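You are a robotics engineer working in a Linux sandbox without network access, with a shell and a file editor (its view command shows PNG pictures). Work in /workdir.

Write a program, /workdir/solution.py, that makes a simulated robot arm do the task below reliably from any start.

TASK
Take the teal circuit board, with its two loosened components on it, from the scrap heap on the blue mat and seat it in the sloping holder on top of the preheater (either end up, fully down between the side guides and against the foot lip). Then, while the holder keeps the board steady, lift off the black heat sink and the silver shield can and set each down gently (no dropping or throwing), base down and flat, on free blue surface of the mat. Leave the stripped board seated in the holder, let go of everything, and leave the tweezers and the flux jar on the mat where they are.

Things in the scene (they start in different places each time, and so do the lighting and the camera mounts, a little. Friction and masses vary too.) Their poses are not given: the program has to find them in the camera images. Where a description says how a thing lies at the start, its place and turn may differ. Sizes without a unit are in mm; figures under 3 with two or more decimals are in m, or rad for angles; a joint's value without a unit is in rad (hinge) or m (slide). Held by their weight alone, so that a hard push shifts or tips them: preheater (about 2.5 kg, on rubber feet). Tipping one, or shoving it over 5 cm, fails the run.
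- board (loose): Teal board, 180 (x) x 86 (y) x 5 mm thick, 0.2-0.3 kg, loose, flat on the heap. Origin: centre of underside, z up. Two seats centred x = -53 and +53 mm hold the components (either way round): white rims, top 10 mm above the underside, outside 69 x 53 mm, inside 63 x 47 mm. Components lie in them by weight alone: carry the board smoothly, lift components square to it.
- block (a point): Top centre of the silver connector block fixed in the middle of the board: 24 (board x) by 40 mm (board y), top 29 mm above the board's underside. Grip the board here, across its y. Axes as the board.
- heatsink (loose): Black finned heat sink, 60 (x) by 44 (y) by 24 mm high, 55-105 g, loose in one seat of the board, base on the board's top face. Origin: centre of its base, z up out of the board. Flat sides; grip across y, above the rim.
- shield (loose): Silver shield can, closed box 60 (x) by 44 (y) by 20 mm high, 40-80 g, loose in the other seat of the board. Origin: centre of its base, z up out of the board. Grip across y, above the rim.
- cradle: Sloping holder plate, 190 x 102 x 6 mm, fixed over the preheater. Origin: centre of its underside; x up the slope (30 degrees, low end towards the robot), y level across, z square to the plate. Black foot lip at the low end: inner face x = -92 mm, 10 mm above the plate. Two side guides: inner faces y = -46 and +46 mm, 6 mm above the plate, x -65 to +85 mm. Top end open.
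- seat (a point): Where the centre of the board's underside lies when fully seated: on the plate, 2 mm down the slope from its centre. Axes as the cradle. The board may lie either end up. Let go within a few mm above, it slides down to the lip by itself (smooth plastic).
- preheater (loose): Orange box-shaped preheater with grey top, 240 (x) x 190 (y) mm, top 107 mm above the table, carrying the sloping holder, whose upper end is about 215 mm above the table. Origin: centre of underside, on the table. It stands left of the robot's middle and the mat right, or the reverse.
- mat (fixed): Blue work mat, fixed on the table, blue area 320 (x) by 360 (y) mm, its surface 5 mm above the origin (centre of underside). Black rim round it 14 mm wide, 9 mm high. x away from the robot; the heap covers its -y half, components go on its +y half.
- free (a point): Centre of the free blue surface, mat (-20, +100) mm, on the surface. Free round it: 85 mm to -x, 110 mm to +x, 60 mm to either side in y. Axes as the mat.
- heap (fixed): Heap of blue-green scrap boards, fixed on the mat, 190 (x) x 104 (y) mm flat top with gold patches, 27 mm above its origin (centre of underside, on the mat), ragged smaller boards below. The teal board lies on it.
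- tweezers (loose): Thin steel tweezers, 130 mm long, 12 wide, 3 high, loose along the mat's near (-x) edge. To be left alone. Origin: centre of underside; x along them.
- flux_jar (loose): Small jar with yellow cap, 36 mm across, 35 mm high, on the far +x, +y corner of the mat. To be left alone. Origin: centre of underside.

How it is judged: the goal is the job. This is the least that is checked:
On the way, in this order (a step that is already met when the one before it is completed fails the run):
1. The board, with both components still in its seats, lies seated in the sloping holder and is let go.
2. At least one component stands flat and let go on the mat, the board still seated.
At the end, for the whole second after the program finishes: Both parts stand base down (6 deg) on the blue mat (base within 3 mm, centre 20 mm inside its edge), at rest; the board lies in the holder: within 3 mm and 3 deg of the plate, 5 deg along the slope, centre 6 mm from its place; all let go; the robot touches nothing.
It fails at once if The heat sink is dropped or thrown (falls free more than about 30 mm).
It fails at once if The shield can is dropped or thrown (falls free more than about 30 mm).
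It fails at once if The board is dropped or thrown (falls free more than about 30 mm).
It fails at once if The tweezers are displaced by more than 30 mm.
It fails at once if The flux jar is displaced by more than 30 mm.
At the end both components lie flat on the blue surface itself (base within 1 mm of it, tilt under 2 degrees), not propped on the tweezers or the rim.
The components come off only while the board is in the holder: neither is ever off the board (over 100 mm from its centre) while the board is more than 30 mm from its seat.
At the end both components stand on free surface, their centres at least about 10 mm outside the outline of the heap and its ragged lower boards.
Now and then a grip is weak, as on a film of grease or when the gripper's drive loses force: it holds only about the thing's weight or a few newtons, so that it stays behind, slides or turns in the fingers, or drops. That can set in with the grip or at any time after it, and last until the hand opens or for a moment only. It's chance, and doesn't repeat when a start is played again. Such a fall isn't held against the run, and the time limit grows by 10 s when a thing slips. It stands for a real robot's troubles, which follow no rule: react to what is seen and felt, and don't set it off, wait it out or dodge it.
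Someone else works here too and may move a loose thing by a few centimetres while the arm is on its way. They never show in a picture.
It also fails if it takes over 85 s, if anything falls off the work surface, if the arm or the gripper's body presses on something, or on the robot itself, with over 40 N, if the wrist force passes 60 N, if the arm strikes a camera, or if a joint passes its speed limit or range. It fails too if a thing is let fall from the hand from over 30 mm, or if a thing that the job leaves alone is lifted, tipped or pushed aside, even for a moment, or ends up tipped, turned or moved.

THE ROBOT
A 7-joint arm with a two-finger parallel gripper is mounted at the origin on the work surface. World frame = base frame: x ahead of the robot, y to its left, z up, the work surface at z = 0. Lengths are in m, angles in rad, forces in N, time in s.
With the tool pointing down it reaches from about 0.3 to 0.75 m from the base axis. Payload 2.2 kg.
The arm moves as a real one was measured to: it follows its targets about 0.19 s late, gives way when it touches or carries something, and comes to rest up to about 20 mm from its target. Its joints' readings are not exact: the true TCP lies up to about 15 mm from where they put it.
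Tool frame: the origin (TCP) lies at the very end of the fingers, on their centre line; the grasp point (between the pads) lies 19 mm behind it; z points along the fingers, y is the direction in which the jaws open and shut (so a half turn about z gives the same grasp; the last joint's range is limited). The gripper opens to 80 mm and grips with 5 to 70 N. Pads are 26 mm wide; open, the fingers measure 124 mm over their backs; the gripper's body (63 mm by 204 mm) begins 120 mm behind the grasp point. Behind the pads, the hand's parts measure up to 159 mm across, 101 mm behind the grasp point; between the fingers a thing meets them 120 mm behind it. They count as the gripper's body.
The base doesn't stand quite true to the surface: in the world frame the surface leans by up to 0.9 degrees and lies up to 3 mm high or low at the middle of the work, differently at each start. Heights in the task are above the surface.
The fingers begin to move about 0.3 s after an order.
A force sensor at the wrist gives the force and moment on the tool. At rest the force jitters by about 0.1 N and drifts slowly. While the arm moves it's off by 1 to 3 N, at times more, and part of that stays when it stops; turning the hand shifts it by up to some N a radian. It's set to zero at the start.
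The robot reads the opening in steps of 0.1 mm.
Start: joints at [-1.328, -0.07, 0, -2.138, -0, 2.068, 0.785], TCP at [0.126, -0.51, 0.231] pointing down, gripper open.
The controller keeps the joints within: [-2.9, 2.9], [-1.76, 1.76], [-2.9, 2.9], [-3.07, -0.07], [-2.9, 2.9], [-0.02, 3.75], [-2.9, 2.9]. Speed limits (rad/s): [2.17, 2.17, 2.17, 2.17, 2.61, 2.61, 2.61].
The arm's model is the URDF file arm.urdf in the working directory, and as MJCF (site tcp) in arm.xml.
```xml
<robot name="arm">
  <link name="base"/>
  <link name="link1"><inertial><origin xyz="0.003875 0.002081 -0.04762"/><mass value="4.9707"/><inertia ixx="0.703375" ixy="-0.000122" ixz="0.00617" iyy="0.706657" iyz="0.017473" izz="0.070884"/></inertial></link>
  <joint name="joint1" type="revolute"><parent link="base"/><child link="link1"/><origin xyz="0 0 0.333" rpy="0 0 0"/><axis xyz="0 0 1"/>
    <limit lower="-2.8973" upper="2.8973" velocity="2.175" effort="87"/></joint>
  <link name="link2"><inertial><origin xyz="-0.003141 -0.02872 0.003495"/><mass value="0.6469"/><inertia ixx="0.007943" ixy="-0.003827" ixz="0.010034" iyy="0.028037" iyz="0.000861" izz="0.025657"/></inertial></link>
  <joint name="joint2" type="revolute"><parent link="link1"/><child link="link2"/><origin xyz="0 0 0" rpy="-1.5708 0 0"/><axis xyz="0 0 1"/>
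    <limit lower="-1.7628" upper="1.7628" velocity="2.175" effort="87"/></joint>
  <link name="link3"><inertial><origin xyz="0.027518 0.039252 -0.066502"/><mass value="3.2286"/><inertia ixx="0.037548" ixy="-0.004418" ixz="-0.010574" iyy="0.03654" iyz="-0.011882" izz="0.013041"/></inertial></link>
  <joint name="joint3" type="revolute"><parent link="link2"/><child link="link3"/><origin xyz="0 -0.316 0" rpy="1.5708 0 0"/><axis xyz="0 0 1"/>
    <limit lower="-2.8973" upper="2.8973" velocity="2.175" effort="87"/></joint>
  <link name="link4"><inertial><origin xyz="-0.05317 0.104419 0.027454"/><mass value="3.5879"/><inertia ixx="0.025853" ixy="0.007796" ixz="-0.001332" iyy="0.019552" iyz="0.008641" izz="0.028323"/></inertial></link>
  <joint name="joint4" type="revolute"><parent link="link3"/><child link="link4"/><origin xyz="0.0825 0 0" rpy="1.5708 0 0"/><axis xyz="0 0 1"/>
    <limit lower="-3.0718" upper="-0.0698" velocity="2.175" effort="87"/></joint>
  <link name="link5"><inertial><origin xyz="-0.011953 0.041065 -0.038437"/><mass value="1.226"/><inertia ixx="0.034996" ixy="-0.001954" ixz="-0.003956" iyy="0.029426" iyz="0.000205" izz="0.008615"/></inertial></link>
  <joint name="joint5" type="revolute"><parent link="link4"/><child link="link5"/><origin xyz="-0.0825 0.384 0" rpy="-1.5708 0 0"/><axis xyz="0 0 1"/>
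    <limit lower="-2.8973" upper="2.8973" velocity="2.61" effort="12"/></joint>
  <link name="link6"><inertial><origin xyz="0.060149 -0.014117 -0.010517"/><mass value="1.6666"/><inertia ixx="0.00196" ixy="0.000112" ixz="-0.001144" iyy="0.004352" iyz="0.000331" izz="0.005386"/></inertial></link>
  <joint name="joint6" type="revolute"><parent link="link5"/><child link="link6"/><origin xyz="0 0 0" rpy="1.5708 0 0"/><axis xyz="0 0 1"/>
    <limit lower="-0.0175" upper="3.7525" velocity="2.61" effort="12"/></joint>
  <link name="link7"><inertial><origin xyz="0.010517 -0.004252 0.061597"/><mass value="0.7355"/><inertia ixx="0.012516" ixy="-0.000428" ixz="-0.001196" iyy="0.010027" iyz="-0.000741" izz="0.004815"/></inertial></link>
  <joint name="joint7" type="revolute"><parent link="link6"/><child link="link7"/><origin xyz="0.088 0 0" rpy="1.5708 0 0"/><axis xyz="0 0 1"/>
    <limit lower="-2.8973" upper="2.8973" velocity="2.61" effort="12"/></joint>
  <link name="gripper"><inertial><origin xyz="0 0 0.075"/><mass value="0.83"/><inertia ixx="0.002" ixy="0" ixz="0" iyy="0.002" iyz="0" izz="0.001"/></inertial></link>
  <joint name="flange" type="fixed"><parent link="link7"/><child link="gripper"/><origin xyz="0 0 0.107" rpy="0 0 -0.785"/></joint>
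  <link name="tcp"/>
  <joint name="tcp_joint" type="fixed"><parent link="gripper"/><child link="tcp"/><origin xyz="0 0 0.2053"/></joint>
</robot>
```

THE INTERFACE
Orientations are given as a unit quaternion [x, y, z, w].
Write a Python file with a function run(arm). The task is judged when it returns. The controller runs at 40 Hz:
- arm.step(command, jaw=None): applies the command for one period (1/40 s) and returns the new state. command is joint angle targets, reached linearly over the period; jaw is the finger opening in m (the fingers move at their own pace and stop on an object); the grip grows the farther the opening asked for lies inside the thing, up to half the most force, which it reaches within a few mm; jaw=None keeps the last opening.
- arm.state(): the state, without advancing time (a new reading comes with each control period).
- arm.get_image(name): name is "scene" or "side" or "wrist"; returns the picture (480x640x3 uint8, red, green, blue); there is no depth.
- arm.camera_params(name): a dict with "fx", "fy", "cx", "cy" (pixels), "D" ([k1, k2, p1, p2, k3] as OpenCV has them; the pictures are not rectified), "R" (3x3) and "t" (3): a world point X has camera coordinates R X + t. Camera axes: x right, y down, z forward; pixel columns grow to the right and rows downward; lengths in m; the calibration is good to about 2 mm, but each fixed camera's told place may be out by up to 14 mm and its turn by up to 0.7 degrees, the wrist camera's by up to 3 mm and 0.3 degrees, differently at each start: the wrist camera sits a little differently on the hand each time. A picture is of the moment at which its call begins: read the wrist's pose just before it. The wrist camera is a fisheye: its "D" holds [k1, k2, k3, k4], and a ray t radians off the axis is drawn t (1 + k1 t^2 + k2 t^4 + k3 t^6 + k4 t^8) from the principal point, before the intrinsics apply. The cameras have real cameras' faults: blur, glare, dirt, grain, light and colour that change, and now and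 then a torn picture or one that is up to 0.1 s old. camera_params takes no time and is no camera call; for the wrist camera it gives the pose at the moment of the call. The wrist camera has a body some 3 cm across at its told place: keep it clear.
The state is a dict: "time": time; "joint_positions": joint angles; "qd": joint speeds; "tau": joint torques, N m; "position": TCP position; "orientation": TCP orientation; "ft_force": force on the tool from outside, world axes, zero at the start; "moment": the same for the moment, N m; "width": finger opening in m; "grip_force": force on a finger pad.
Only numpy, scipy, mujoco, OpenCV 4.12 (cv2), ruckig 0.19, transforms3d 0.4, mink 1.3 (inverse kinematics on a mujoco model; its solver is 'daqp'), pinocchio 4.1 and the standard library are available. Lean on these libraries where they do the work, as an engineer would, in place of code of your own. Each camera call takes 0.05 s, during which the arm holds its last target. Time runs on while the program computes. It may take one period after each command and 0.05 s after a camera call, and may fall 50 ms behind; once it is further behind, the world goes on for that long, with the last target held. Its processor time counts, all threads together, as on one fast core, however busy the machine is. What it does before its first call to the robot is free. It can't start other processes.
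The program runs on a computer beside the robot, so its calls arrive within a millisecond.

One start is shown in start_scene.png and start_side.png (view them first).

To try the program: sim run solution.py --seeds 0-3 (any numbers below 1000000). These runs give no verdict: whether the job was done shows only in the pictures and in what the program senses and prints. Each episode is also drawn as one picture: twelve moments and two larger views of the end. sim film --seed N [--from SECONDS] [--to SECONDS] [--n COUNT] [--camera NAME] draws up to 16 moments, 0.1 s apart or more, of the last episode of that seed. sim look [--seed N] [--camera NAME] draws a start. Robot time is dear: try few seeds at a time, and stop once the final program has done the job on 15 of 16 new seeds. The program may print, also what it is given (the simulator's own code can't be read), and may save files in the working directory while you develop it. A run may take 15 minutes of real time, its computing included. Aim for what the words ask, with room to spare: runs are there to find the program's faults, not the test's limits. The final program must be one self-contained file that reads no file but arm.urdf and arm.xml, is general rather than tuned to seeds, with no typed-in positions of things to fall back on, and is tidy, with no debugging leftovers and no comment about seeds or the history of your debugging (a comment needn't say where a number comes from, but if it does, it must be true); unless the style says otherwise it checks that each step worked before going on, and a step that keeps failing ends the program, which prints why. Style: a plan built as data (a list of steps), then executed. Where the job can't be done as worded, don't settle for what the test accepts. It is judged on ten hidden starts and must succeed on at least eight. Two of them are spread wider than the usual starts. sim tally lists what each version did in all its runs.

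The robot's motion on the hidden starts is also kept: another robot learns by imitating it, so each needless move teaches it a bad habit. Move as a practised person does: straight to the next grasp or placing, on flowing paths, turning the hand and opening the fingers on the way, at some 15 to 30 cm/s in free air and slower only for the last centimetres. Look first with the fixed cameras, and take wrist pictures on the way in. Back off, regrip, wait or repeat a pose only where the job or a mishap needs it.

View /workdir/start_scene.png

View /workdir/start_side.png

```bash
cd /workdir; ls -la; cat arm.xml; sim --help; nproc; python --version
```

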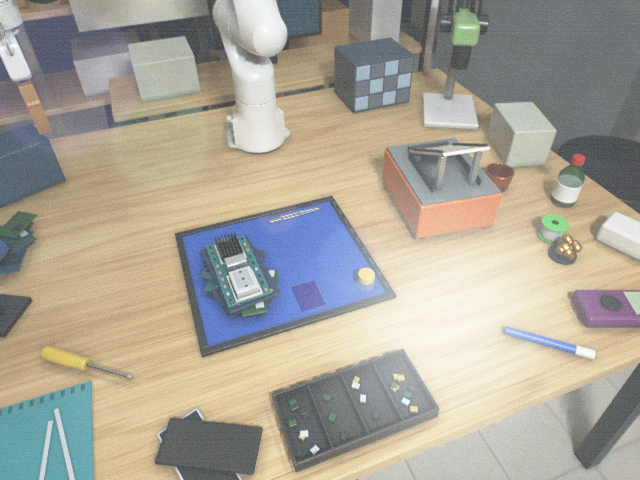

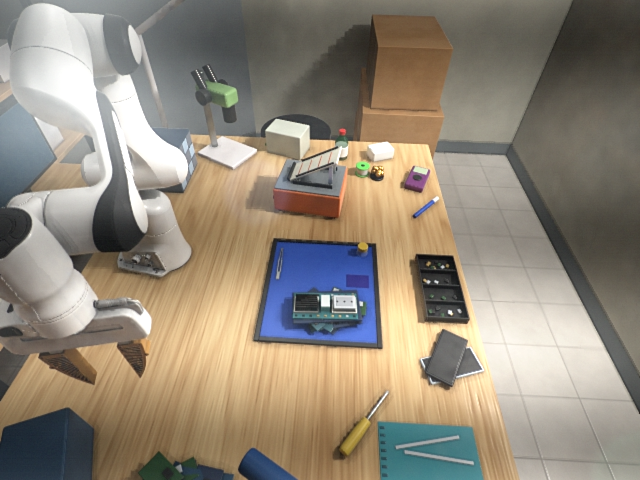

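```text
total 964
drwxr-xr-x  3 agent agent   4096 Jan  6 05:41 .
drwxr-xr-x 23 root  root    4096 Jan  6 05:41 ..
-rw-r--r--  1 agent agent   3568 Jan  1  1970 arm.urdf
-rw-r--r--  1 agent agent   2540 Jan  1  1970 arm.xml
drwxr-xr-x  2 agent agent   4096 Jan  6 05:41 pics
-rw-r--r--  1 agent agent 549357 Jan  1  1970 start_scene.png
-rw-r--r--  1 agent agent 412574 Jan  1  1970 start_side.png
<mujoco model="arm">
  <compiler angle="radian" eulerseq="XYZ"/>
  <worldbody>
    <body name="link1" pos="0 0 0.333" euler="0 0 0">
      <joint name="joint1" axis="0 0 1" range="-2.8973 2.8973" armature="0.0796"/>
      <inertial pos="0.003875 0.002081 -0.04762" mass="4.9707" fullinertia="0.703375 0.706657 0.070884 -0.000122 0.00617 0.017473"/>
      <body name="link2" pos="0 0 0" euler="-1.5708 0 0">
        <joint name="joint2" axis="0 0 1" range="-1.7628 1.7628" armature="0.0638"/>
        <inertial pos="-0.003141 -0.02872 0.003495" mass="0.6469" fullinertia="0.007943 0.028037 0.025657 -0.003827 0.010034 0.000861"/>
        <body name="link3" pos="0 -0.316 0" euler="1.5708 0 0">
          <joint name="joint3" axis="0 0 1" range="-2.8973 2.8973" armature="0.0486"/>
          <inertial pos="0.027518 0.039252 -0.066502" mass="3.2286" fullinertia="0.037548 0.03654 0.013041 -0.004418 -0.010574 -0.011882"/>
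          <body name="link4" pos="0.0825 0 0" euler="1.5708 0 0">
            <joint name="joint4" axis="0 0 1" range="-3.0718 -0.0698" armature="0.003"/>
            <inertial pos="-0.05317 0.104419 0.027454" mass="3.5879" fullinertia="0.025853 0.019552 0.028323 0.007796 -0.001332 0.008641"/>
            <body name="link5" pos="-0.0825 0.384 0" euler="-1.5708 0 0">
              <joint name="joint5" axis="0 0 1" range="-2.8973 2.8973" armature="0.0366"/>
              <inertial pos="-0.011953 0.041065 -0.038437" mass="1.226" fullinertia="0.034996 0.029426 0.008615 -0.001954 -0.003956 0.000205"/>
              <body name="link6" pos="0 0 0" euler="1.5708 0 0">
                <joint name="joint6" axis="0 0 1" range="-0.0175 3.7525" armature="0.018"/>
                <inertial pos="0.060149 -0.014117 -0.010517" mass="1.6666" fullinertia="0.00196 0.004352 0.005386 0.000112 -0.001144 0.000331"/>
                <body name="link7" pos="0.088 0 0" euler="1.5708 0 0">
                  <joint name="joint7" axis="0 0 1" range="-2.8973 2.8973" armature="0.0182"/>
                  <inertial pos="0.010517 -0.004252 0.061597" mass="0.7355" fullinertia="0.012516 0.010027 0.004815 -0.000428 -0.001196 -0.000741"/>
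                  <body name="gripper" pos="0 0 0.107" euler="0 0 -0.785">
                    <inertial pos="0 0 0.075" mass="0.83" diaginertia="0.002 0.002 0.001"/>
                    <site name="tcp" pos="0 0 0.2053"/>
                  </body>
                </body>
              </body>
            </body>
          </body>
        </body>
      </body>
    </body>
  </worldbody>
</mujoco>usage: sim [-h] {run,look,film,tally} ...

positional arguments:
  {run,look,film,tally}

options:
  -h, --help            show this help message and exit
4
Python 3.13.15
```

```bash
cd /workdir; for c in run look film tally; do sim $c --help; done; ls pics; sim look --seed 1; sim look --seed 2 --camera wrist; ls pics
```

```text
usage: sim run [-h] [--seeds SEEDS] [--film] program

positional arguments:
  program

options:
  -h, --help     show this help message and exit
  --seeds SEEDS
  --film
usage: sim look [-h] [--seed SEED] [--camera CAMERA]

options:
  -h, --help       show this help message and exit
  --seed SEED
  --camera CAMERA
usage: sim film [-h] [--seed SEED] [--from START] [--to STOP] [--n N]
                [--camera CAMERA]

options:
  -h, --help       show this help message and exit
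  --seed SEED
  --from START
  --to STOP
  --n N
  --camera CAMERA
usage: sim tally [-h] [program]

positional arguments:
  program

options:
  -h, --help  show this help message and exit
picture: /workdir/pics/look_1.png
picture: /workdir/pics/look_2.png
look_1.png
look_2.png
```

View /workdir/pics/look_1.png

View /workdir/pics/look_2.png

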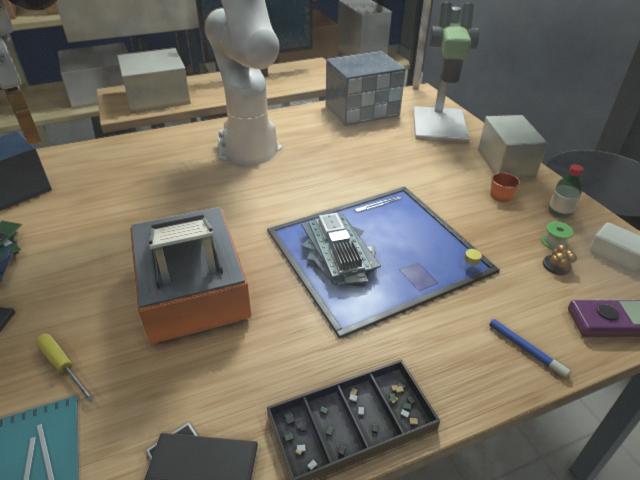

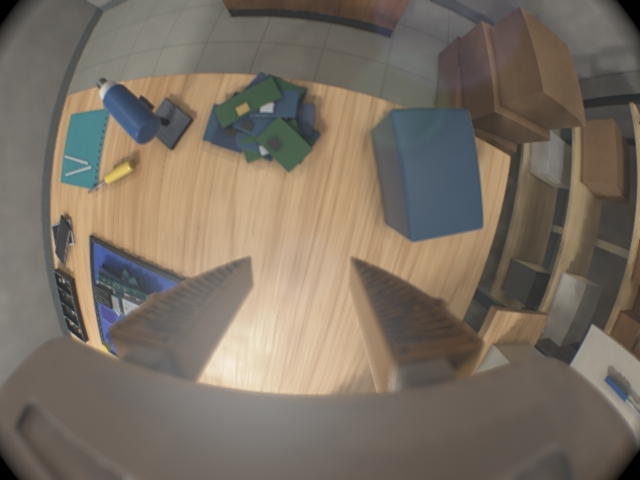

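```bash
cd /workdir; mkdir -p dev data; cat > dev/grab.py <<'E'
import numpy as np, pickle, time, os, sys
def run(arm):
    d={'state':arm.state()}
    for n in ['scene','side','wrist']:
        d[n+'_p']=arm.camera_params(n)
        d[n]=[arm.get_image(n) for _ in range(3 if n!='wrist' else 1)]
    fn='/workdir/data/g_%d.pkl'%int(time.time()*1000)
    pickle.dump(d,open(fn,'wb'))
    print(fn, os.getcwd(), sys.argv)
    print({k:v for k,v in d.items() if k.endswith('_p') or k=='state'})
E
time sim run dev/grab.py --seeds 0-1; ls data pics
```

```text
seed 0: ran (1.65 s)
  peaks (forces smoothed over 0.04 s; joint_speed as a share of its limit): {'wrist_N': 0.06, 'joint_speed': 0.0}
  printed:
    /workdir/data/g_1799214151579.pkl /workdir ['-c', '4', 'dev/grab.py']
    {'state': {'time': 0.0, 'joint_positions': array([-1.32801325e+00, -6.64795038e-02,  2.59642112e-05, -2.13847664e+00,
           -2.55478459e-08,  2.06797223e+00,  7.85025676e-01]), 'qd': array([-0.00080193,  0.0001999 , -0.00057592, -0.00021315,  0.00022513,
            0.00149108,  0.00033468]), 'tau': array([ -0.10058465, -28.28455733,  -0.09164061,  23.05810008,
             0.55146792,   2.51072219,   0.03631551]), 'position': array([ 0.12610013, -0.50909317,  0.22897991]), 'orientation': array([ 0.78752785, -0.61627578, -0.00158543, -0.0012395 ]), 'ft_force': array([0., 0., 0.]), 'moment': array([-0.00234119, -0.00151437, -0.00352152]), 'grip_force': 0.0, 'width': 0.08052000000000001}, 'scene_p': {'fx': 489.59, 'fy': 489.59, 'cx': 316.41, 'cy': 217.19, 'D': array([0., 0., 0., 0., 0.]), 'R': array([[ 0.34356055,  0.93900072,  0.01561408],
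           [ 0.60178051, -0.20735372, -0.77127469],
           [-0.72098985,  0.27437581, -0.63631089]]), 't': array([-0.16870934, -0.19470053,  1.44062266])}, 'side_p': {'fx': 380.1, 'fy': 380.1, 'cx': 319.6, 'cy': 242.3, 'D': array([0., 0., 0., 0., 0.]), 'R': array([[ 9.99975186e-01,  7.04346487e-03,  1.29289868e-04],
           [ 4.93559886e-03, -6.87385592e-01, -7.26275903e-01],
           [-5.02662682e-03,  7.26258519e-01, -6.87403299e-01]]), 't': array([-0.49428445,  0.07564894,  1.22858105])}, 'wrist_p': {'fx': 247.42800000000003, 'fy': 247.496, 'cx': 318.264, 'cy': 241.052, 'D': array([-2.369e-02,  2.620e-03, -2.030e-03,  9.000e-05]), 'R': array([[-0.97059753, -0.24070605,  0.0010126 ],
           [-0.23418283,  0.94525016,  0.22728955],
           [-0.05566713,  0.22036955, -0.9738267 ]]), 't': array([-0.01637491,  0.48116756,  0.53862823])}}
seed 1: ran (1.65 s)
  peaks (forces smoothed over 0.04 s; joint_speed as a share of its limit): {'wrist_N': 0.09, 'joint_speed': 0.0}
  printed:
    /workdir/data/g_1799214151212.pkl /workdir ['-c', '6', 'dev/grab.py']
    {'state': {'time': 0.0, 'joint_positions': array([-1.32799704e+00, -6.64810550e-02,  2.93125497e-06, -2.13850077e+00,
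            4.59892204e-06,  2.06801475e+00,  7.84993105e-01]), 'qd': array([-0.00049622,  0.00074136,  0.00125376,  0.00156506,  0.00042823,
            0.00039098,  0.00025211]), 'tau': array([  0.30652263, -28.38439583,   0.35302132,  23.07769156,
             0.6066227 ,   2.51735089,   0.03462529]), 'position': array([ 0.12609865, -0.50909684,  0.22897324]), 'orientation': array([ 0.78753513, -0.61626651, -0.00157584, -0.00123559]), 'ft_force': array([0., 0., 0.]), 'moment': array([ 0.00347507, -0.00795081,  0.00235233]), 'grip_force': 0.0, 'width': 0.08052000000000001}, 'scene_p': {'fx': 489.59, 'fy': 489.59, 'cx': 316.41, 'cy': 217.19, 'D': array([0., 0., 0., 0., 0.]), 'R': array([[ 0.3699962 ,  0.92901282,  0.00616432],
           [ 0.56705414, -0.2205738 , -0.79359738],
           [-0.73590245,  0.29712352, -0.60841203]]), 't': array([-0.1902927 , -0.19405591,  1.42453406])}, 'side_p': {'fx': 380.1, 'fy': 380.1, 'cx': 319.6, 'cy': 242.3, 'D': array([0., 0., 0., 0., 0.]), 'R': array([[ 0.9991378 , -0.02080609, -0.0359272 ],
           [-0.04013872, -0.70521179, -0.7078596 ],
           [-0.0106085 ,  0.70869135, -0.70543889]]), 't': array([-0.49453474,  0.09666268,  1.23166694])}, 'wrist_p': {'fx': 247.42800000000003, 'fy': 247.496, 'cx': 318.264, 'cy': 241.052, 'D': array([-2.369e-02,  2.620e-03, -2.030e-03,  9.000e-05]), 'R': array([[-0.97059755, -0.24070598,  0.00101265],
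           [-0.2341832 ,  0.94525193,  0.2272818 ],
           [-0.0556653 ,  0.22036201, -0.97382851]]), 't': array([-0.01637857,  0.48116741,  0.53862738])}}
2 run
data:
g_1799214151212.pkl
g_1799214151579.pkl

pics:
look_1.png
look_2.png

real	0m3.587s
user	0m0.018s
sys	0m0.007s
```

```bash
cd /workdir; mv data/g_1799214151579.pkl data/s0.pkl; mv data/g_1799214151212.pkl data/s1.pkl
sed -i '$d' dev/grab.py
sim run dev/grab.py --seeds 2-15 > /tmp/o.txt; python - <<'E'
import re,os
t=open('/tmp/o.txt').read()
for s,f in re.findall(r'seed (\d+):.*?(/workdir/data/g_\d+.pkl)',t,re.S): os.rename(f,f'/workdir/data/s{s}.pkl')
import pickle,numpy as np,cv2
for n in ['scene','side']:
    ims=[pickle.load(open(f'data/s{s}.pkl','rb'))[n][0] for s in range(16)]
    ims=[im[100:400,80:560] if n=='scene' else im[110:410,160:480] for im in ims]
    cv2.imwrite(f'pics/m_{n}.png',np.vstack([np.hstack(ims[i*4:i*4+4]) for i in range(4)])[...,::-1])
E
ls data pics
```

View /workdir/pics/m_scene.png

View /workdir/pics/m_side.png

```text
data:
s0.pkl
s1.pkl
s10.pkl
s11.pkl
s12.pkl
s13.pkl
s14.pkl
s15.pkl
s2.pkl
s3.pkl
s4.pkl
s5.pkl
s6.pkl
s7.pkl
s8.pkl
s9.pkl

pics:
look_1.png
look_2.png
m_scene.png
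m_side.png
```

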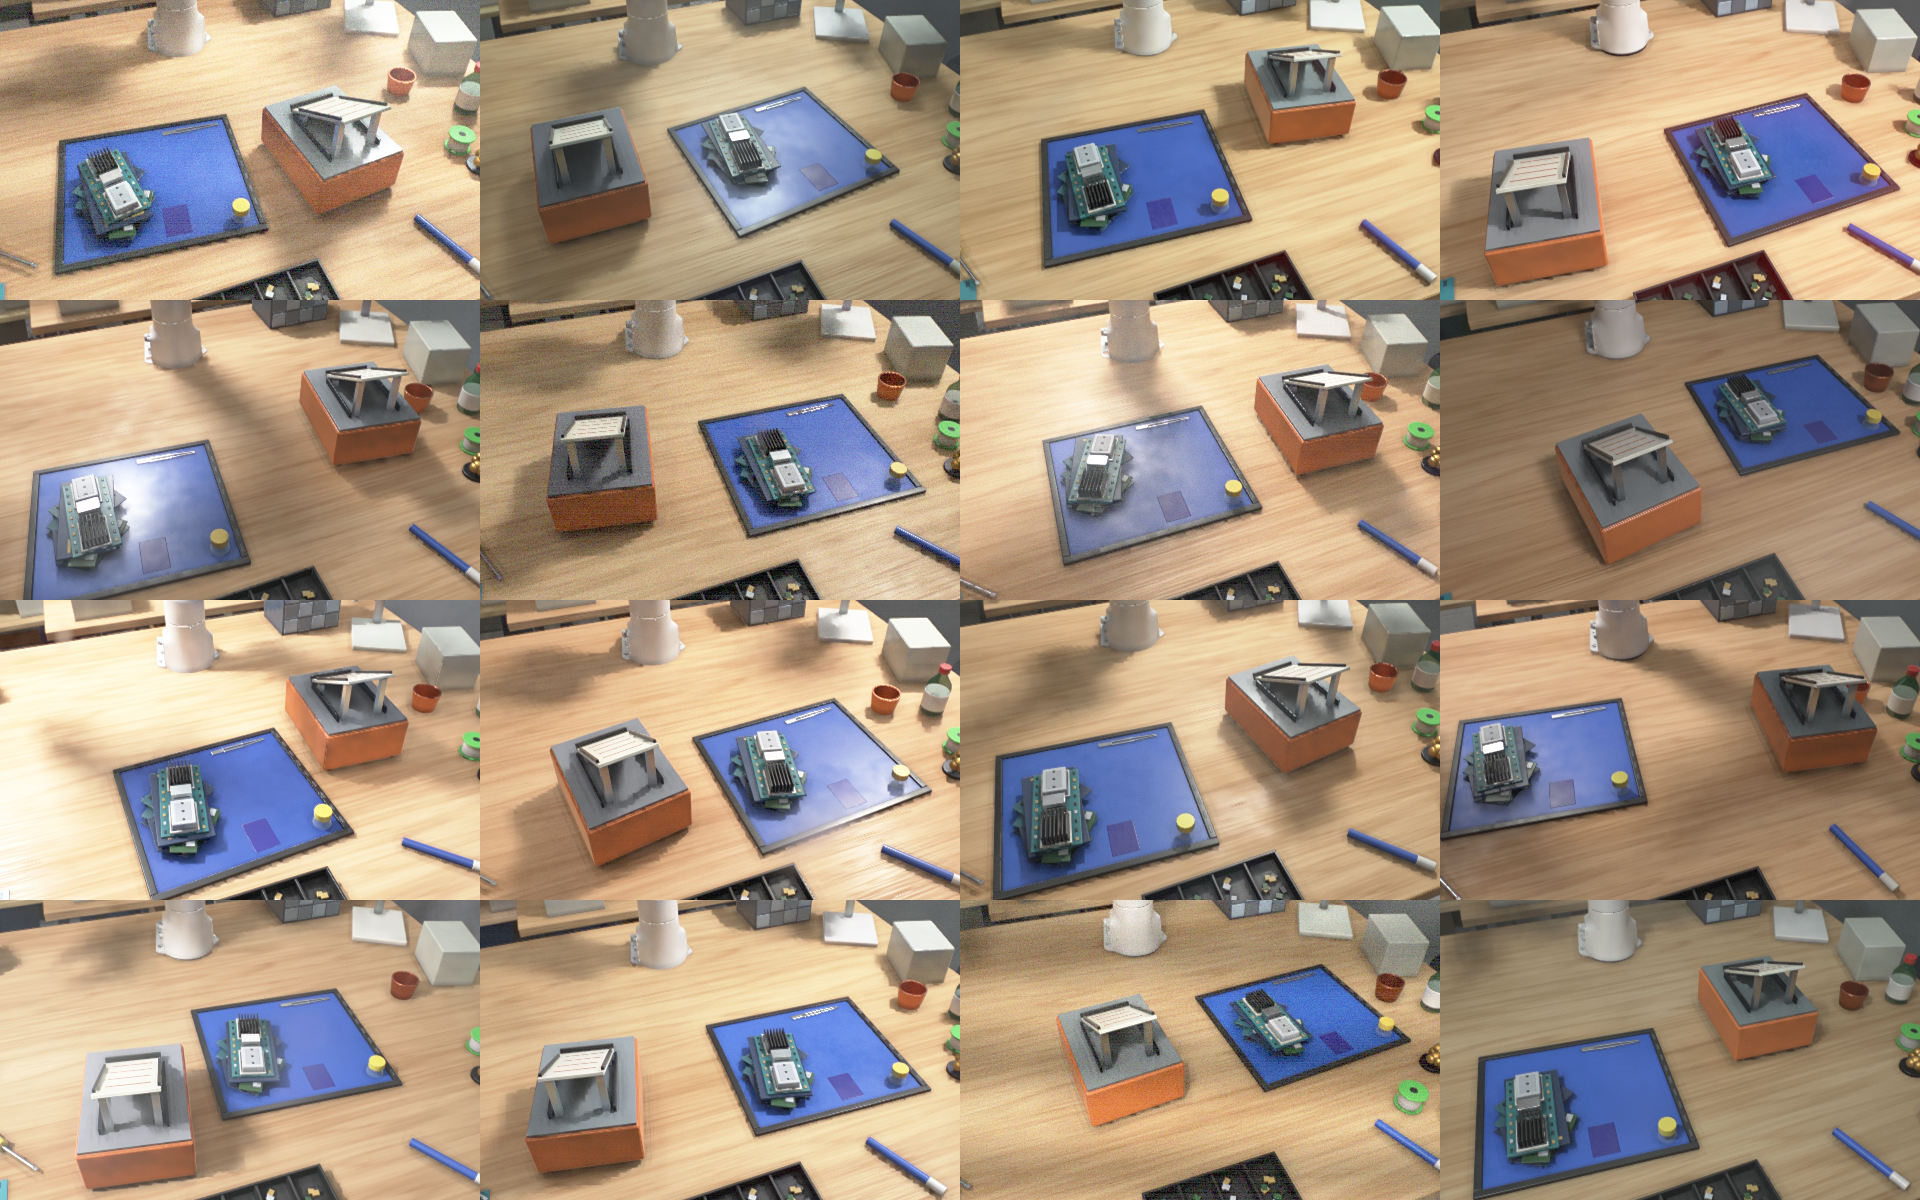

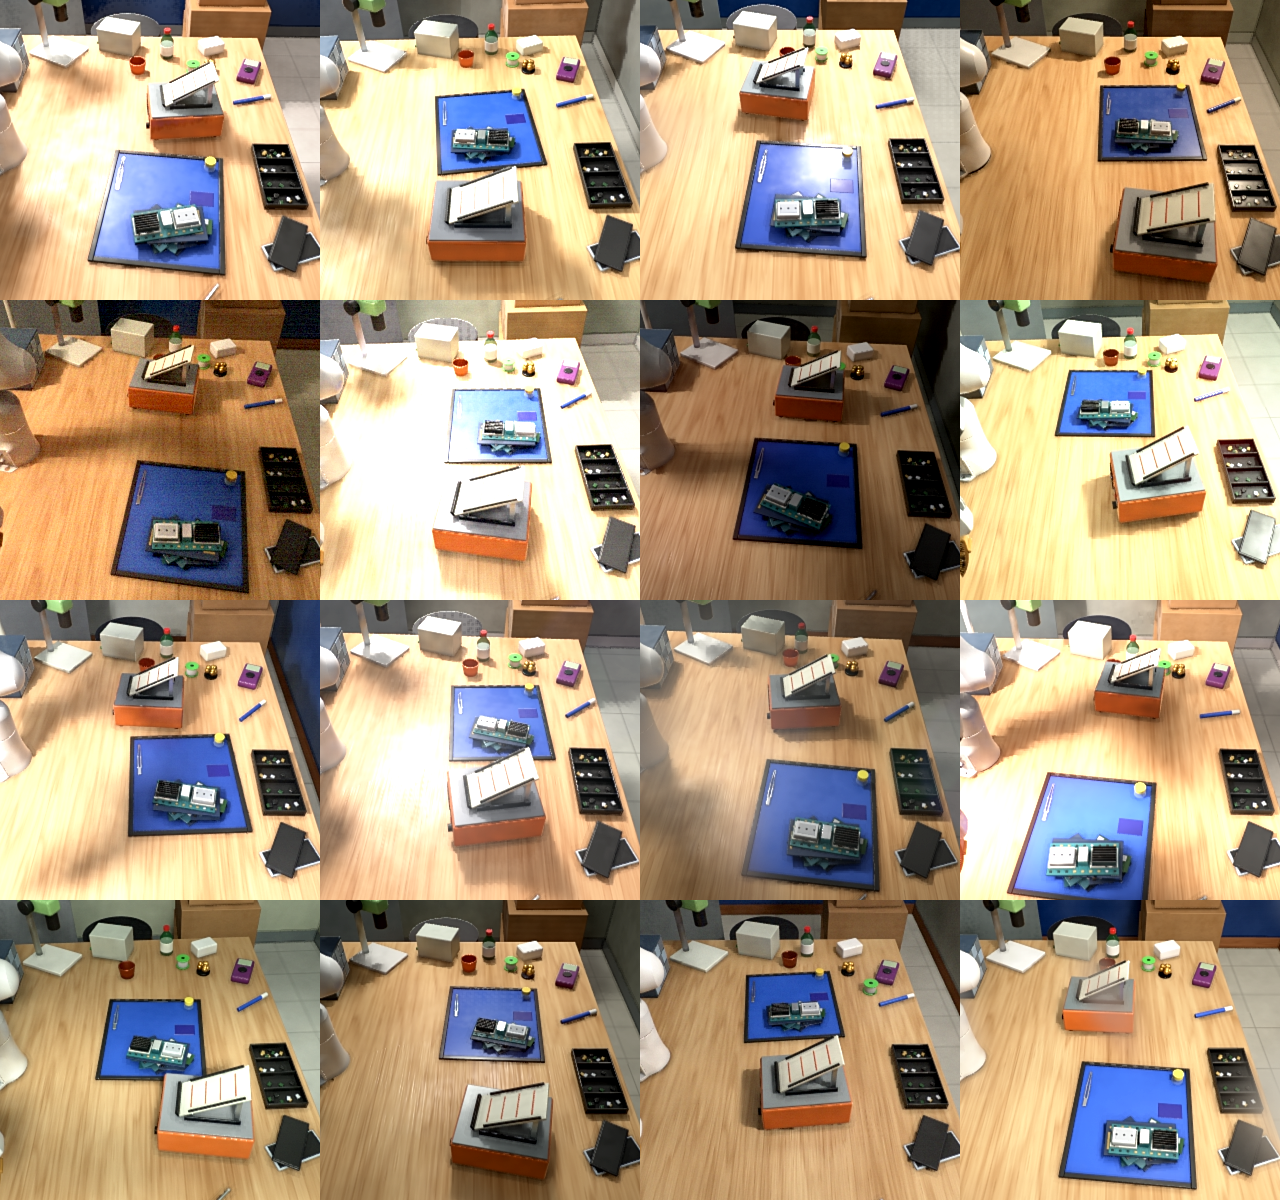

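```bash
cd /workdir; cat > dev/t1.py <<'E'
import pickle,numpy as np,cv2
from scipy.spatial.transform import Rotation as Ro
np.set_printoptions(precision=4,suppress=True)
for s in range(3):
    d=pickle.load(open(f'data/s{s}.pkl','rb'))
    p=d['wrist_p'];R=Ro.from_quat(d['state']['orientation']).as_matrix()
    print(R.T@(-p['R'].T@p['t']-d['state']['position']),'\n',R.T@p['R'].T)
    for n in['scene','side']:print(n,-d[n+'_p']['R'].T@d[n+'_p']['t'])
def ortho(d,n,z):
    p=d[n+'_p'];X,Y=np.meshgrid(np.arange(.2,.9,.001),np.arange(.5,-.5,-.001))
    P=np.stack([X,Y,X*0+z],-1)@p['R'].T+p['t']
    return cv2.remap(np.median(d[n],0).astype(np.uint8),(P[...,0]/P[...,2]*p['fx']+p['cx']).astype('f'),(P[...,1]/P[...,2]*p['fy']+p['cy']).astype('f'),cv2.INTER_CUBIC)
d=pickle.load(open(f'data/s0.pkl','rb'))
cv2.imwrite('pics/o.png',np.hstack([ortho(d,'scene',.04),ortho(d,'side',.04),ortho(d,'side',.107)])[...,::-1])
E
python dev/t1.py
```

View /workdir/pics/o.png

```text
[ 0.0658  0.0158 -0.1865] 
 [[ 0.0003 -0.9747 -0.2234]
 [ 1.      0.0001  0.0011]
 [-0.001  -0.2234  0.9747]]
scene [ 1.2138 -0.2772  0.7692]
side [ 0.5001 -0.8368  0.8995]
[ 0.0658  0.0158 -0.1865] 
 [[ 0.0003 -0.9747 -0.2234]
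 [ 1.      0.      0.0011]
 [-0.001  -0.2234  0.9747]]
scene [ 1.2288 -0.2893  0.7139]
side [ 0.5111 -0.815   0.9195]
[ 0.0658  0.0158 -0.1865] 
 [[ 0.0003 -0.9747 -0.2234]
 [ 1.      0.      0.001 ]
 [-0.001  -0.2234  0.9747]]
scene [ 1.2284 -0.266   0.7454]
side [ 0.4956 -0.8166  0.9333]
```

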